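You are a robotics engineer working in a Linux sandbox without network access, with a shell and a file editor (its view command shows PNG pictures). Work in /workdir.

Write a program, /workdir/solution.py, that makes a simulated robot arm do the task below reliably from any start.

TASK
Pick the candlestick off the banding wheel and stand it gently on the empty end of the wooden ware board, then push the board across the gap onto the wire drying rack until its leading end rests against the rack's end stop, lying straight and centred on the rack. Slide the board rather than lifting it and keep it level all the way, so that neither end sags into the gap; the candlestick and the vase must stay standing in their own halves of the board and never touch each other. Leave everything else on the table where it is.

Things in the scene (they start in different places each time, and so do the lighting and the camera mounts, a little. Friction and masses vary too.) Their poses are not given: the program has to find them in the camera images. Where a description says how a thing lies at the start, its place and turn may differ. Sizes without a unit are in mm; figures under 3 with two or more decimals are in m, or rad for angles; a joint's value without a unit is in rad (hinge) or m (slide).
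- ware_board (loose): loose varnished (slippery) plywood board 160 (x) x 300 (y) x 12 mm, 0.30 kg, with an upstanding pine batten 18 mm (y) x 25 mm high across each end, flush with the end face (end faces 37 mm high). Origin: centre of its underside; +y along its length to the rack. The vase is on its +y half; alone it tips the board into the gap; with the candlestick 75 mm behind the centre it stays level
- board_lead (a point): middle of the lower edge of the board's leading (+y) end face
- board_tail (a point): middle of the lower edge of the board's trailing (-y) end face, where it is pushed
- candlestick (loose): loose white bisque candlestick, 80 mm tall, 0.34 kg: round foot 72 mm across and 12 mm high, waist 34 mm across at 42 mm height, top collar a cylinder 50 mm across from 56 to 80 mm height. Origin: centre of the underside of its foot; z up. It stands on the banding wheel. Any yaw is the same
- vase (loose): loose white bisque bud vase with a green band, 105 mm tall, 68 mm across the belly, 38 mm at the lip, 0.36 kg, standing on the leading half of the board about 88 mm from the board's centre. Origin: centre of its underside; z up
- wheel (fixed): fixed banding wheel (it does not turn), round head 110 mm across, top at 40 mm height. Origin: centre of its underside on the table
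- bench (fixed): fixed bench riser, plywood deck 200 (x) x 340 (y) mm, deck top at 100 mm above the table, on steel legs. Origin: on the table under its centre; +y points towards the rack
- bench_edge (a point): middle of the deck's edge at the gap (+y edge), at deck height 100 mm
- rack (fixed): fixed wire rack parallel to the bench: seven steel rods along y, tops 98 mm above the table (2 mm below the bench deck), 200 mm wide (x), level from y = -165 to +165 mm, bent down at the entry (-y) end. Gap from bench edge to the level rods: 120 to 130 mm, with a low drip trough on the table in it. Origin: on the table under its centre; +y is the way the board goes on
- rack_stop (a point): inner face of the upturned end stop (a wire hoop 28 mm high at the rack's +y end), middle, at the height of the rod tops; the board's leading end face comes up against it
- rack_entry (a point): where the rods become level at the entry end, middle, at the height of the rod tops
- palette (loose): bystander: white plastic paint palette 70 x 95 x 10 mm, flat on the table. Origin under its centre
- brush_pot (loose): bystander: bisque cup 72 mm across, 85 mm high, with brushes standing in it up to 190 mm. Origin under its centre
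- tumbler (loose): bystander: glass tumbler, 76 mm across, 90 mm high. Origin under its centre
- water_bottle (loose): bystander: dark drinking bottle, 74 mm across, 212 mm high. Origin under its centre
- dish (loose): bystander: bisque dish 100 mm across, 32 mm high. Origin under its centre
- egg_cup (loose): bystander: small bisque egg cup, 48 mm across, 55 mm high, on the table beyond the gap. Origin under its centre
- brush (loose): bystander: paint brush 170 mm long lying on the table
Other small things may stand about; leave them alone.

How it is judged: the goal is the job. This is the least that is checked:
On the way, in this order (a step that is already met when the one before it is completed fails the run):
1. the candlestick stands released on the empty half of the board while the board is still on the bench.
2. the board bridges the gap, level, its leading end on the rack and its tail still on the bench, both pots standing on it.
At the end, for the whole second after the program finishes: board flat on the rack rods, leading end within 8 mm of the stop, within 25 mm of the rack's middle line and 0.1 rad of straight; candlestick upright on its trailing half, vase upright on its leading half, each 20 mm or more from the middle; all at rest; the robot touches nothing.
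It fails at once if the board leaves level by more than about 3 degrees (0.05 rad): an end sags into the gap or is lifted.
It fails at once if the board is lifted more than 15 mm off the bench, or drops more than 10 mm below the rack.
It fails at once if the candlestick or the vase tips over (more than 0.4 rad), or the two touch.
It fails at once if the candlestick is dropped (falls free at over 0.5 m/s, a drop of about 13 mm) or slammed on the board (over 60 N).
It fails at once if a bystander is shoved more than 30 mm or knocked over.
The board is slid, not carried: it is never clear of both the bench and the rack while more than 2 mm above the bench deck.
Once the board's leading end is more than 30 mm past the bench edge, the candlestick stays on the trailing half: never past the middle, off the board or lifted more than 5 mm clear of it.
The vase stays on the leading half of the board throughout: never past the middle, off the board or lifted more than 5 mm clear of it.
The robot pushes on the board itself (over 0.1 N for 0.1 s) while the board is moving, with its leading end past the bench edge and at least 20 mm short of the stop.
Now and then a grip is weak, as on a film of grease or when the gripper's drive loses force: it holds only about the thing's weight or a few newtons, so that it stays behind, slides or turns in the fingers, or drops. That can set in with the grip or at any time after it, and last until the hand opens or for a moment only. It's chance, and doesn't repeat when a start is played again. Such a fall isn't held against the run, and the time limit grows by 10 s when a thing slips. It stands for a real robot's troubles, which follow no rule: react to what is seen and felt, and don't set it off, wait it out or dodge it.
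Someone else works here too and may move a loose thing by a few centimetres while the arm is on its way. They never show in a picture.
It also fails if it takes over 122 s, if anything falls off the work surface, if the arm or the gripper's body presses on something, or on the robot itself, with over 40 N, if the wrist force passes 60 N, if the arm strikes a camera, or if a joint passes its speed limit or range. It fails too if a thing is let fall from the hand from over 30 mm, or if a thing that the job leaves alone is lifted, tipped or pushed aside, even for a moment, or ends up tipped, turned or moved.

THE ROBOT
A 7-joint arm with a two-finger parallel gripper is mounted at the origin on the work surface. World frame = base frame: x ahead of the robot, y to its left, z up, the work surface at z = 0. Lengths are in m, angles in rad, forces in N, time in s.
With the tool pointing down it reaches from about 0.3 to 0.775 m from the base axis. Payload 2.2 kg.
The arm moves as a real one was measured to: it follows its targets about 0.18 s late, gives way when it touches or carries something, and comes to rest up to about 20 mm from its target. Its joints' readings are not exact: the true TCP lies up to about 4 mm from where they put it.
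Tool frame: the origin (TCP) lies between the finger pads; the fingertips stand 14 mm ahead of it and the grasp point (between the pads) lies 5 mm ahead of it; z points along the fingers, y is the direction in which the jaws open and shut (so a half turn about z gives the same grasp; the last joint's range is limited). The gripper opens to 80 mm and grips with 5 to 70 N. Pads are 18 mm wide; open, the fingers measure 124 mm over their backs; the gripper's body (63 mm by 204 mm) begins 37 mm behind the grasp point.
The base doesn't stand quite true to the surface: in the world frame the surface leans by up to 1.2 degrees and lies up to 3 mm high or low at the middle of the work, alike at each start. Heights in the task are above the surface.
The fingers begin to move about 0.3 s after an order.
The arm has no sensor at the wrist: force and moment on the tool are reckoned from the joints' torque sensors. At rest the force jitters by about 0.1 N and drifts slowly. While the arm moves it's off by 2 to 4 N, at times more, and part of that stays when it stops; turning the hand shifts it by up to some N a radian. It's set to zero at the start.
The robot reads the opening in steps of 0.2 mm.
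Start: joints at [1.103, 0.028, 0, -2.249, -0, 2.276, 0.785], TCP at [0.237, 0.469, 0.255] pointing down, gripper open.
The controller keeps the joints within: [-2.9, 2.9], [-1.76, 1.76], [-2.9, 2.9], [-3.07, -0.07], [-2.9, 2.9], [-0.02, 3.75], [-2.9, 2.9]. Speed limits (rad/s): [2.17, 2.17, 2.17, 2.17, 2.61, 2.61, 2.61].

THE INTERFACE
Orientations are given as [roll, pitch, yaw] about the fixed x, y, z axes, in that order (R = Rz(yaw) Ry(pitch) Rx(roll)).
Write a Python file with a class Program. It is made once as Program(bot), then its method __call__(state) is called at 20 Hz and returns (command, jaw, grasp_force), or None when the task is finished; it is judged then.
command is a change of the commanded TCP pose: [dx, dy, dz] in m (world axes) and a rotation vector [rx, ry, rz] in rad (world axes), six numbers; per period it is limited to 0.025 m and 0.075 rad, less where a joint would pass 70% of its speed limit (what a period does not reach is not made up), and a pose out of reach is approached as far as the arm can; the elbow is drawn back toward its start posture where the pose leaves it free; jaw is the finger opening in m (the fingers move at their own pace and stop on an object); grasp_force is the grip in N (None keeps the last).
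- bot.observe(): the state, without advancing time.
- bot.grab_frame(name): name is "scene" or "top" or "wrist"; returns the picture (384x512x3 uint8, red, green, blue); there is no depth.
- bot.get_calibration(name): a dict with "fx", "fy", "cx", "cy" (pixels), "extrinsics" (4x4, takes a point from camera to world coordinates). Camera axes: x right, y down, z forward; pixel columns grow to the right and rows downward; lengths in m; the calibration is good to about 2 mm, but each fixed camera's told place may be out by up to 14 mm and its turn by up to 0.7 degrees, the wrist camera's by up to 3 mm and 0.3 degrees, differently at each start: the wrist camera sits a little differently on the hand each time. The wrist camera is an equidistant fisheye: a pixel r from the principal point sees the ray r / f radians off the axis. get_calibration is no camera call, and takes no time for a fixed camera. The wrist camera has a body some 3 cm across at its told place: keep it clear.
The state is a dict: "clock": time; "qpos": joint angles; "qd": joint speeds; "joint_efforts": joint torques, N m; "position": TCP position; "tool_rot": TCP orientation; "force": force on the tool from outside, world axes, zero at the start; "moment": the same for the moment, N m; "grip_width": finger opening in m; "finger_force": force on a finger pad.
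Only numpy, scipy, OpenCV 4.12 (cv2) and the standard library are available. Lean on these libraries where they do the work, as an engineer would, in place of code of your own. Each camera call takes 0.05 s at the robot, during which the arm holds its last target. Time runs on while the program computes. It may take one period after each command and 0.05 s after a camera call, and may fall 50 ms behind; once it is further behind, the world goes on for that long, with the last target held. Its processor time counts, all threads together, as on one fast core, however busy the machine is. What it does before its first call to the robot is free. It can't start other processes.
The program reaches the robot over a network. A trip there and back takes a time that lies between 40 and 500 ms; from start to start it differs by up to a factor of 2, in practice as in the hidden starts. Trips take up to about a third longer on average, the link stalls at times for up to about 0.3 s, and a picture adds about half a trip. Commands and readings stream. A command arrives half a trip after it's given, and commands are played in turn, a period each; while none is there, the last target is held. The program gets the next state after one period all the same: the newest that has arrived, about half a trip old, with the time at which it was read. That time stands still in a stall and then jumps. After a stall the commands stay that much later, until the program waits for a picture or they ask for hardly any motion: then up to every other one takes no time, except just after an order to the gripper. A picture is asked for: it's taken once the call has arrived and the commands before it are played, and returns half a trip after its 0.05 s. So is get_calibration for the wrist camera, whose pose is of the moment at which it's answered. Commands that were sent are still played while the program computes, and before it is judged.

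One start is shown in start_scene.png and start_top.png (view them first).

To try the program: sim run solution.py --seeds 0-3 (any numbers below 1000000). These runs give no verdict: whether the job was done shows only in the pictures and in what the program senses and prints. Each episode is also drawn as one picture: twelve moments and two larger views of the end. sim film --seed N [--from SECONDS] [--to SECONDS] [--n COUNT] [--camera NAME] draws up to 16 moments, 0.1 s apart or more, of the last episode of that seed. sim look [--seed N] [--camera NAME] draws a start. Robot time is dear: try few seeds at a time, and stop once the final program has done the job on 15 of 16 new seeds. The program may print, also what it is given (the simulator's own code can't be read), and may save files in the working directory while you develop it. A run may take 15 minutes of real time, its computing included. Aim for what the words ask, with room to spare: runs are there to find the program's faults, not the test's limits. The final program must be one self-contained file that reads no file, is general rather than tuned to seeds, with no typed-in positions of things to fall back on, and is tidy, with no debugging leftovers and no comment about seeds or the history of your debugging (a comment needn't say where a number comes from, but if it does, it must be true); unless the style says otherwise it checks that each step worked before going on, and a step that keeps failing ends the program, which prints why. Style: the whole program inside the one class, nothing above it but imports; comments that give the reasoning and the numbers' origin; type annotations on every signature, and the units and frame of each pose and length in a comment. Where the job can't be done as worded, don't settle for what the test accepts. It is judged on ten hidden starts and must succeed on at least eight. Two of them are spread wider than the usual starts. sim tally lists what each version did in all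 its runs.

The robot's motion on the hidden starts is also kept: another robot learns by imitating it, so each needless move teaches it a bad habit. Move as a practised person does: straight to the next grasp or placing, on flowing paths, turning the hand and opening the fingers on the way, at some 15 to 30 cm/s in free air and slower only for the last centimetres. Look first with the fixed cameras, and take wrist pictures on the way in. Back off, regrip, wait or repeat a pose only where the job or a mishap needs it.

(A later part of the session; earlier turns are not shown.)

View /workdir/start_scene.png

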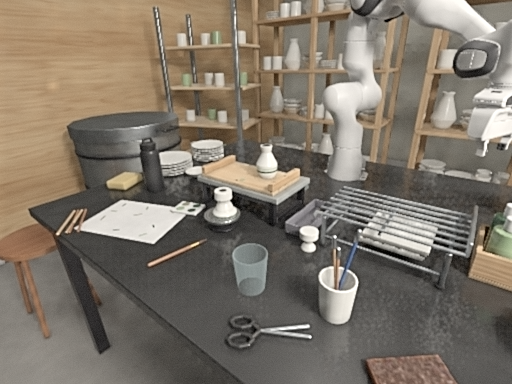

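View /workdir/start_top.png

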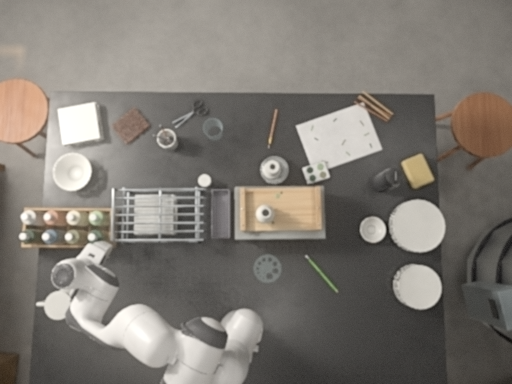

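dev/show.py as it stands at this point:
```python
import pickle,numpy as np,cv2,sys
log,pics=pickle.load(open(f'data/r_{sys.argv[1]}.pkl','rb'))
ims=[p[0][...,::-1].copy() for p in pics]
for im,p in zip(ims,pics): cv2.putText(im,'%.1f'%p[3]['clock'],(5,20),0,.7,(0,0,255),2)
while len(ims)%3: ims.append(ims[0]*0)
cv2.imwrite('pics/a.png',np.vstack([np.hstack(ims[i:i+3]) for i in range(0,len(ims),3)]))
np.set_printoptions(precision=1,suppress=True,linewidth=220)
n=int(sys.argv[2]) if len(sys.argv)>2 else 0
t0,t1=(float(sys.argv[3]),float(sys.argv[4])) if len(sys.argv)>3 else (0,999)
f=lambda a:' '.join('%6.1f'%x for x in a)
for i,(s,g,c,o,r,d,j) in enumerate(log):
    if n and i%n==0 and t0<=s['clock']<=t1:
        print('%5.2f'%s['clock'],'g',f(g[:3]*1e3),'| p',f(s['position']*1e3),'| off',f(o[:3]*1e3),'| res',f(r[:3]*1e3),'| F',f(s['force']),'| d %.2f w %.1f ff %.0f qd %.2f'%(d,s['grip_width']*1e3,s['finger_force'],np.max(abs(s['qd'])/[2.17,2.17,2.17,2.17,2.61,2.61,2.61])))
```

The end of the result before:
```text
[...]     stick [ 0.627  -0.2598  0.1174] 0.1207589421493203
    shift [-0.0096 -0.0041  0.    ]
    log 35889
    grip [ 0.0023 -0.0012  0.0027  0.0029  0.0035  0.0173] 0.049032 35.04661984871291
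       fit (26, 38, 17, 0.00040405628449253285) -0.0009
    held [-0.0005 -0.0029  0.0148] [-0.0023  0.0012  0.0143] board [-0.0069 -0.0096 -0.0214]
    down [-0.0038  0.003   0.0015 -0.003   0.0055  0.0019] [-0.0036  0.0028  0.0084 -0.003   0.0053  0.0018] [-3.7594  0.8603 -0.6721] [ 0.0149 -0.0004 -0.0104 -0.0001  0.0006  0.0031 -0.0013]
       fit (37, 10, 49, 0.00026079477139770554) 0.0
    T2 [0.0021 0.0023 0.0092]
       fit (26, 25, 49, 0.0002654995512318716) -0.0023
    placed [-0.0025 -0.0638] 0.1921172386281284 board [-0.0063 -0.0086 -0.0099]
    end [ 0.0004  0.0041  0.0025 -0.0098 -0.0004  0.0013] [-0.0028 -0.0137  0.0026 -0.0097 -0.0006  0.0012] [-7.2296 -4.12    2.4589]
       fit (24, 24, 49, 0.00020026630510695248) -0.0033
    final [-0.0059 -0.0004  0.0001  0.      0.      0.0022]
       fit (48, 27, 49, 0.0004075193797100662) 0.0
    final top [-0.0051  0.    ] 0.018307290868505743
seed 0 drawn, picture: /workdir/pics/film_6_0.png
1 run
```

```bash
cd /workdir; python3 dev/show.py 35889 3 16 40
```

View /workdir/pics/film_6_0.png

View /workdir/pics/a.png

```text
16.00 g  434.7 -403.6  208.5 | p  447.8 -331.4  184.3 | off   -1.6    3.5   -2.0 | res   -1.5   -0.5   -0.5 | F   -3.6    3.2   -1.0 | d 0.67 w 79.9 ff 0 qd 0.12
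16.17 g  434.5 -404.6  208.8 | p  442.1 -348.0  192.0 | off   -2.1    3.5   -1.9 | res   -3.6   -2.0    2.3 | F   -2.8    3.0   -1.7 | d 0.66 w 79.9 ff 0 qd 0.18
16.31 g  434.5 -404.6  208.8 | p  435.8 -368.5  200.4 | off   -2.1    3.5   -1.9 | res   -6.0   -4.2    4.8 | F   -3.9    1.6    0.2 | d 0.66 w 79.9 ff 0 qd 0.18
16.40 g  434.5 -404.6  208.8 | p  432.4 -381.4  204.9 | off   -2.1    3.5   -1.9 | res   -7.0   -5.3    5.4 | F   -4.3    1.1   -0.2 | d 0.66 w 79.9 ff 0 qd 0.17
17.26 g  431.7 -405.3  207.3 | p  431.7 -404.4  208.2 | off   -5.0    3.7   -2.6 | res    0.0   -0.0    0.0 | F   -2.9    2.1   -0.3 | d 0.66 w 79.9 ff 0 qd 0.00
17.31 g  431.5 -410.6  201.9 | p  431.7 -404.4  208.2 | off   -5.0    3.7   -2.6 | res    0.0   -0.0    0.0 | F   -2.9    2.1   -0.3 | d 0.66 w 79.9 ff 0 qd 0.00
17.46 g  431.1 -420.1  190.8 | p  431.7 -404.4  208.2 | off   -5.0    3.7   -2.6 | res    0.0   -0.0    0.0 | F   -2.9    2.0   -0.5 | d 0.66 w 79.9 ff 0 qd 0.00
17.73 g  430.9 -426.7  177.0 | p  431.7 -404.4  208.2 | off   -5.0    3.7   -2.5 | res    0.0   -0.0    0.0 | F   -3.0    2.0   -0.6 | d 0.66 w 79.9 ff 0 qd 0.00
17.83 g  430.8 -428.2  162.8 | p  431.7 -404.5  208.1 | off   -5.0    3.7   -2.5 | res    0.0    0.2    0.2 | F   -3.0    2.1   -0.5 | d 0.66 w 79.9 ff 0 qd 0.00
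18.00 g  430.8 -428.2  151.2 | p  432.2 -405.4  206.5 | off   -4.9    3.7   -2.3 | res    0.5    1.8    1.1 | F   -2.4    2.3    0.8 | d 0.66 w 79.9 ff 0 qd 0.04
18.15 g  430.9 -427.9  143.2 | p  431.8 -410.8  200.1 | off   -4.8    3.7   -2.2 | res    0.2    2.3    1.2 | F   -1.1    2.5    1.3 | d 0.66 w 79.9 ff 0 qd 0.09
18.29 g  431.4 -426.0  139.0 | p  429.9 -418.8  188.6 | off   -5.0    3.7   -2.2 | res   -1.4    1.6   -0.0 | F   -1.3    0.5    1.0 | d 0.66 w 79.9 ff 0 qd 0.12
18.38 g  432.3 -422.1  137.9 | p  428.5 -422.3  180.2 | off   -5.6    3.7   -2.2 | res   -2.0    1.7   -1.0 | F   -2.4   -0.7    1.5 | d 0.66 w 79.9 ff 0 qd 0.12
18.62 g  433.5 -416.6  137.9 | p  428.1 -425.1  156.2 | off   -6.2    3.7   -2.3 | res   -1.5    3.0   -2.9 | F   -2.8    0.4    1.6 | d 0.66 w 79.9 ff 0 qd 0.07
18.77 g  434.9 -408.8  137.8 | p  429.2 -424.4  146.3 | off   -6.4    3.7   -2.5 | res   -0.1    3.6   -2.4 | F   -3.2    0.7    1.1 | d 0.66 w 79.9 ff 0 qd 0.04
18.88 g  436.8 -397.5  137.7 | p  430.0 -423.9  141.9 | off   -6.3    3.7   -2.6 | res    0.4    3.5   -1.4 | F   -2.6   -0.3    1.3 | d 0.66 w 79.9 ff 0 qd 0.03
19.07 g  439.5 -382.9  137.7 | p  432.7 -422.2  139.4 | off   -6.0    3.7   -2.6 | res    1.8    2.1    0.9 | F   -2.6   -1.4    0.7 | d 0.66 w 79.9 ff 0 qd 0.02
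19.23 g  442.4 -366.7  137.6 | p  436.5 -420.0  139.8 | off   -5.2    3.7   -2.1 | res    3.5   -0.1    1.9 | F   -2.8   -0.0    0.4 | d 0.66 w 79.9 ff 0 qd 0.02
19.37 g  445.3 -350.5  137.5 | p  439.8 -417.5  139.1 | off   -4.1    3.7   -1.8 | res    4.1   -3.7    0.7 | F   -4.7   -2.5    0.3 | d 0.66 w 79.9 ff 1 qd 0.04
19.48 g  448.3 -334.3  137.4 | p  441.7 -415.3  137.7 | off   -3.1    3.7   -1.9 | res    3.7   -7.7   -0.8 | F   -3.7   -2.8    1.4 | d 0.66 w 79.9 ff 1 qd 0.05
19.61 g  451.3 -318.0  137.3 | p  444.1 -408.6  136.1 | off   -2.2    3.7   -2.4 | res    3.5  -11.0   -2.0 | F   -2.0   -2.2    2.0 | d 0.66 w 79.9 ff 1 qd 0.08
19.82 g  454.2 -301.8  137.2 | p  448.6 -387.7  135.5 | off   -1.3    3.7   -3.0 | res    4.0  -10.9   -1.7 | F   -3.3   -3.3    1.9 | d 0.66 w 79.9 ff 1 qd 0.12
19.94 g  457.2 -285.6  137.1 | p  451.2 -373.8  135.3 | off   -0.3    3.7   -3.4 | res    3.9   -9.5   -1.1 | F   -3.4   -2.4    2.4 | d 0.66 w 79.9 ff 1 qd 0.12
20.05 g  460.2 -269.4  137.0 | p  453.0 -361.1  135.1 | off    0.6    3.7   -3.6 | res    3.4   -8.5   -0.7 | F   -3.3   -1.5    2.6 | d 0.66 w 79.9 ff 1 qd 0.11
20.26 g  463.2 -253.1  136.9 | p  455.7 -338.0  135.0 | off    1.4    3.7   -3.8 | res    2.6   -7.9   -0.7 | F   -3.0   -2.4    0.4 | d 0.66 w 79.9 ff 1 qd 0.10
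20.40 g  466.2 -236.9  136.8 | p  457.4 -322.5  134.8 | off    1.9    3.7   -4.1 | res    1.8   -7.7   -1.0 | F   -2.9   -3.9    1.2 | d 0.66 w 79.9 ff 1 qd 0.10
20.51 g  469.2 -220.7  136.7 | p  458.8 -310.6  134.7 | off    2.2    3.7   -4.4 | res    1.3   -7.5   -1.1 | F   -1.3   -3.4   -0.3 | d 0.66 w 79.9 ff 1 qd 0.09
20.69 g  472.2 -204.4  136.6 | p  461.3 -290.3  134.7 | off    2.5    3.7   -4.7 | res    1.1   -7.1   -1.2 | F   -1.7   -2.7   -0.4 | d 0.66 w 79.9 ff 1 qd 0.09
20.85 g  475.1 -188.2  136.5 | p  463.5 -272.8  134.7 | off    2.7    3.7   -5.0 | res    0.8   -6.8   -1.0 | F   -2.8   -3.0    1.3 | d 0.66 w 79.9 ff 1 qd 0.08
21.02 g  478.1 -172.0  136.4 | p  466.1 -254.5  134.7 | off    2.9    3.7   -5.3 | res    0.6   -6.5   -0.8 | F   -3.4   -2.0    0.5 | d 0.66 w 79.9 ff 1 qd 0.07
21.16 g  481.1 -155.8  136.2 | p  468.5 -239.0  134.7 | off    3.0    3.7   -5.5 | res    0.5   -6.2   -0.7 | F   -3.6   -2.6    1.0 | d 0.66 w 79.9 ff 1 qd 0.07
21.26 g  484.1 -139.5  136.1 | p  470.3 -228.1  135.1 | off    3.1    3.7   -5.7 | res    0.5   -6.2   -0.3 | F   -3.6   -2.3    2.4 | d 0.66 w 79.9 ff 1 qd 0.07
21.48 g  487.0 -123.3  136.0 | p  474.1 -204.2  135.7 | off    3.2    3.7   -5.6 | res    0.3   -5.8    0.0 | F   -3.8   -0.9    0.5 | d 0.66 w 79.9 ff 1 qd 0.08
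21.62 g  490.0 -107.1  135.9 | p  476.9 -187.6  135.4 | off    3.3    3.7   -5.7 | res    0.2   -5.3   -0.4 | F   -2.9   -2.2   -1.2 | d 0.66 w 79.9 ff 1 qd 0.08
21.77 g  493.0  -90.8  135.8 | p  479.6 -171.1  135.2 | off    3.3    3.7   -5.9 | res    0.1   -5.1   -0.7 | F   -2.2   -0.7   -1.0 | d 0.66 w 79.9 ff 1 qd 0.08
21.86 g  495.9  -74.6  135.7 | p  481.1 -162.0  135.1 | off    3.3    3.7   -6.1 | res   -0.0   -5.0   -0.7 | F   -2.8   -1.9   -0.3 | d 0.66 w 79.9 ff 1 qd 0.08
22.07 g  498.9  -58.4  135.6 | p  485.0 -139.2  134.7 | off    3.3    3.7   -6.3 | res   -0.1   -4.7   -0.8 | F   -3.5   -1.9    0.6 | d 0.66 w 79.9 ff 1 qd 0.08
22.15 g  501.8  -42.1  135.5 | p  486.6 -130.1  134.6 | off    3.2    3.7   -6.5 | res   -0.1   -4.6   -0.6 | F   -3.4   -1.9   -0.4 | d 0.66 w 79.9 ff 1 qd 0.08
22.37 g  504.7  -25.9  135.4 | p  490.7 -106.4  134.4 | off    3.2    3.7   -6.7 | res   -0.2   -4.4   -0.6 | F   -3.6   -0.9   -0.2 | d 0.66 w 79.9 ff 1 qd 0.09
22.48 g  507.6   -9.7  135.3 | p  492.9  -93.7  134.5 | off    3.2    3.7   -6.8 | res   -0.2   -4.3   -0.5 | F   -3.6   -1.5   -0.4 | d 0.66 w 79.9 ff 1 qd 0.09
22.67 g  510.6    6.6  135.2 | p  496.1  -76.9  135.2 | off    3.1    3.7   -6.9 | res   -0.6   -7.4    0.2 | F   -3.1   -2.8   -1.2 | d 0.66 w 79.9 ff 1 qd 0.05
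22.80 g  513.5   22.7  135.1 | p  497.6  -67.5  135.3 | off    2.8    3.7   -6.8 | res   -1.5  -12.4    0.1 | F   -2.5   -2.0   -1.1 | d 0.66 w 79.9 ff 1 qd 0.07
22.98 g  516.0   36.8  135.1 | p  500.4  -50.0  135.5 | off    2.4    3.7   -6.8 | res   -1.8  -13.9    0.2 | F   -2.9   -3.3   -0.1 | d 0.66 w 79.9 ff 1 qd 0.09
23.12 g  517.6   45.8  135.0 | p  503.0  -33.3  136.1 | off    2.1    3.7   -6.6 | res   -1.7  -12.4    0.6 | F   -3.4   -4.0    0.1 | d 0.66 w 79.9 ff 1 qd 0.10
23.24 g  518.5   50.9  135.0 | p  504.7  -18.8  136.6 | off    1.7    3.7   -6.4 | res   -2.0  -11.5    0.9 | F   -4.3   -2.1    0.2 | d 0.66 w 79.9 ff 1 qd 0.10
23.36 g  519.3   55.3  134.9 | p  506.0   -6.0  137.0 | off    1.2    3.7   -6.1 | res   -2.7  -11.3    1.1 | F   -3.7   -2.1   -0.8 | d 0.66 w 79.9 ff 1 qd 0.09
23.56 g  520.1   59.7  134.9 | p  507.3   15.1  137.7 | off    0.4    3.7   -5.7 | res   -4.8  -10.8    1.6 | F   -2.5   -2.3   -0.2 | d 0.66 w 79.9 ff 1 qd 0.09
23.73 g  520.9   64.2  134.9 | p  507.7   30.5  138.2 | off   -0.9    3.7   -5.2 | res   -6.0   -8.9    1.8 | F   -3.7   -3.8   -0.1 | d 0.66 w 79.9 ff 1 qd 0.07
23.83 g  521.7   68.6  134.9 | p  507.9   37.6  138.6 | off   -2.5    3.7   -4.6 | res   -5.6   -7.8    1.8 | F   -3.1   -3.0   -1.0 | d 0.66 w 79.9 ff 1 qd 0.05
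24.02 g  522.5   73.0  134.8 | p  508.6   44.5  139.5 | off   -3.9    3.7   -4.0 | res   -5.3   -8.0    2.5 | F   -3.3   -3.0   -2.1 | d 0.66 w 79.9 ff 1 qd 0.02
24.06 g  523.3   77.2  134.8 | p  508.7   45.3  139.7 | off   -5.2    3.7   -3.3 | res   -4.1   -8.2    2.0 | F   -3.3   -3.4   -2.6 | d 0.66 w 79.9 ff 1 qd 0.02
24.27 g  523.7   79.8  134.8 | p  509.9   50.9  140.1 | off   -6.2    3.7   -2.7 | res   -4.1   -8.7    2.5 | F   -2.7   -3.6   -1.6 | d 0.66 w 79.9 ff 1 qd 0.04
24.37 g  523.9   80.5  134.8 | p  511.0   53.9  140.1 | off   -7.1    3.7   -2.1 | res   -3.4   -8.7    2.1 | F   -2.6   -4.3   -0.3 | d 0.66 w 79.9 ff 1 qd 0.04
24.59 g  523.9   80.5  134.8 | p  514.2   60.6  139.9 | off   -7.6    3.7   -1.7 | res   -2.7   -8.6    2.2 | F   -4.2   -2.4    1.0 | d 0.66 w 79.9 ff 1 qd 0.03
24.76 g  523.9   80.5  134.8 | p  516.5   64.6  139.9 | off   -7.6    3.7   -1.7 | res   -2.8   -9.5    2.9 | F   -6.0   -2.1    1.3 | d 0.66 w 79.9 ff 1 qd 0.04
24.92 g  523.9   80.5  134.8 | p  518.2   67.3  139.5 | off   -7.6    3.7   -1.7 | res   -3.1  -10.5    3.2 | F   -7.0   -4.3    2.2 | d 0.66 w 79.9 ff 2 qd 0.03
25.07 g  523.9   80.5  134.8 | p  519.2   67.2  138.8 | off   -7.6    3.7   -1.7 | res   -3.5  -12.7    3.2 | F   -7.3   -4.6    2.3 | d 0.66 w 79.9 ff 2 qd 0.02
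25.20 g  523.9   80.5  134.8 | p  519.9   67.0  138.2 | off   -7.6    3.7   -1.7 | res   -3.5  -13.4    3.1 | F   -7.4   -4.4    2.1 | d 0.66 w 79.9 ff 3 qd 0.02
25.35 g  523.9   80.5  134.8 | p  520.7   66.9  137.7 | off   -7.6    3.7   -1.7 | res   -3.1  -13.6    2.8 | F   -7.5   -4.1    2.2 | d 0.66 w 79.9 ff 3 qd 0.02
25.46 g  523.9   80.5  134.8 | p  521.1   66.9  137.4 | off   -7.6    3.7   -1.7 | res   -2.8  -13.7    2.6 | F   -7.2   -4.2    2.3 | d 0.66 w 79.9 ff 3 qd 0.01
25.57 g  523.7   79.7  134.8 | p  521.2   66.9  137.4 | off   -7.6    3.7   -1.7 | res   -2.7  -13.7    2.6 | F   -7.3   -4.2    2.6 | d 0.66 w 79.9 ff 3 qd 0.01
25.78 g  522.8   74.8  134.8 | p  521.2   66.9  137.3 | off   -7.6    3.7   -1.7 | res   -2.6  -13.7    2.5 | F   -7.2   -4.1    2.8 | d 0.66 w 79.9 ff 2 qd 0.01
25.94 g  521.0   64.7  134.9 | p  521.3   66.9  137.3 | off   -7.6    3.7   -1.7 | res   -2.6  -13.7    2.5 | F   -7.2   -4.1    2.7 | d 0.66 w 79.9 ff 2 qd 0.01
26.06 g  519.0   53.7  135.9 | p  521.3   66.9  137.3 | off   -7.6    3.7   -1.7 | res   -2.5  -13.7    2.5 | F   -7.2   -4.0    3.0 | d 0.66 w 79.9 ff 2 qd 0.01
26.25 g  518.0   47.6  143.6 | p  521.4   66.9  137.3 | off   -7.6    3.7   -1.7 | res   -2.4  -13.3    2.5 | F   -7.1   -4.0    2.8 | d 0.66 w 79.9 ff 2 qd 0.01
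26.39 g  518.2   48.9  160.9 | p  521.5   66.8  137.2 | off   -7.6    3.7   -1.7 | res   -2.0  -11.3    2.4 | F   -6.8   -3.1    2.4 | d 0.66 w 79.9 ff 2 qd 0.01
26.57 g  519.0   53.4  182.6 | p  521.7   66.2  137.0 | off   -7.6    3.7   -1.7 | res   -0.4   -4.3    2.2 | F   -5.1    0.4    1.3 | d 0.66 w 79.9 ff 0 qd 0.01
26.73 g  519.8   58.1  204.0 | p  522.1   62.5  136.8 | off   -7.6    3.7   -1.7 | res    1.8    1.7    1.2 | F   -4.5    1.1    0.3 | d 0.66 w 79.9 ff 0 qd 0.04
26.79 g  520.4   61.5  219.8 | p  522.5   59.1  136.7 | off   -7.6    3.7   -1.7 | res    2.9    2.6   -0.2 | F   -3.5    0.9    0.3 | d 0.66 w 79.9 ff 0 qd 0.04
26.92 g  520.7   62.7  225.5 | p  523.2   52.2  136.5 | off   -7.6    3.7   -1.7 | res    4.6    1.4   -5.7 | F   -3.8    0.3    0.0 | d 0.66 w 79.9 ff 0 qd 0.03
27.18 g  520.7   62.8  225.9 | p  525.4   46.6  147.8 | off   -7.6    3.7   -1.7 | res    6.9   -4.3  -21.5 | F   -2.7    1.2   -2.1 | d 0.66 w 79.9 ff 0 qd 0.11
27.27 g  520.7   62.8  225.9 | p  526.8   47.6  160.0 | off   -7.6    3.7   -1.7 | res    7.8   -5.8  -22.1 | F   -1.8    0.6   -2.4 | d 0.66 w 79.9 ff 0 qd 0.14
27.46 g  527.9   58.6  222.0 | p  528.8   51.8  191.2 | off   -0.3   -0.6   -5.5 | res    8.7   -7.1  -18.1 | F   -2.6    0.6    0.2 | d 0.66 w 79.9 ff 0 qd 0.14
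```

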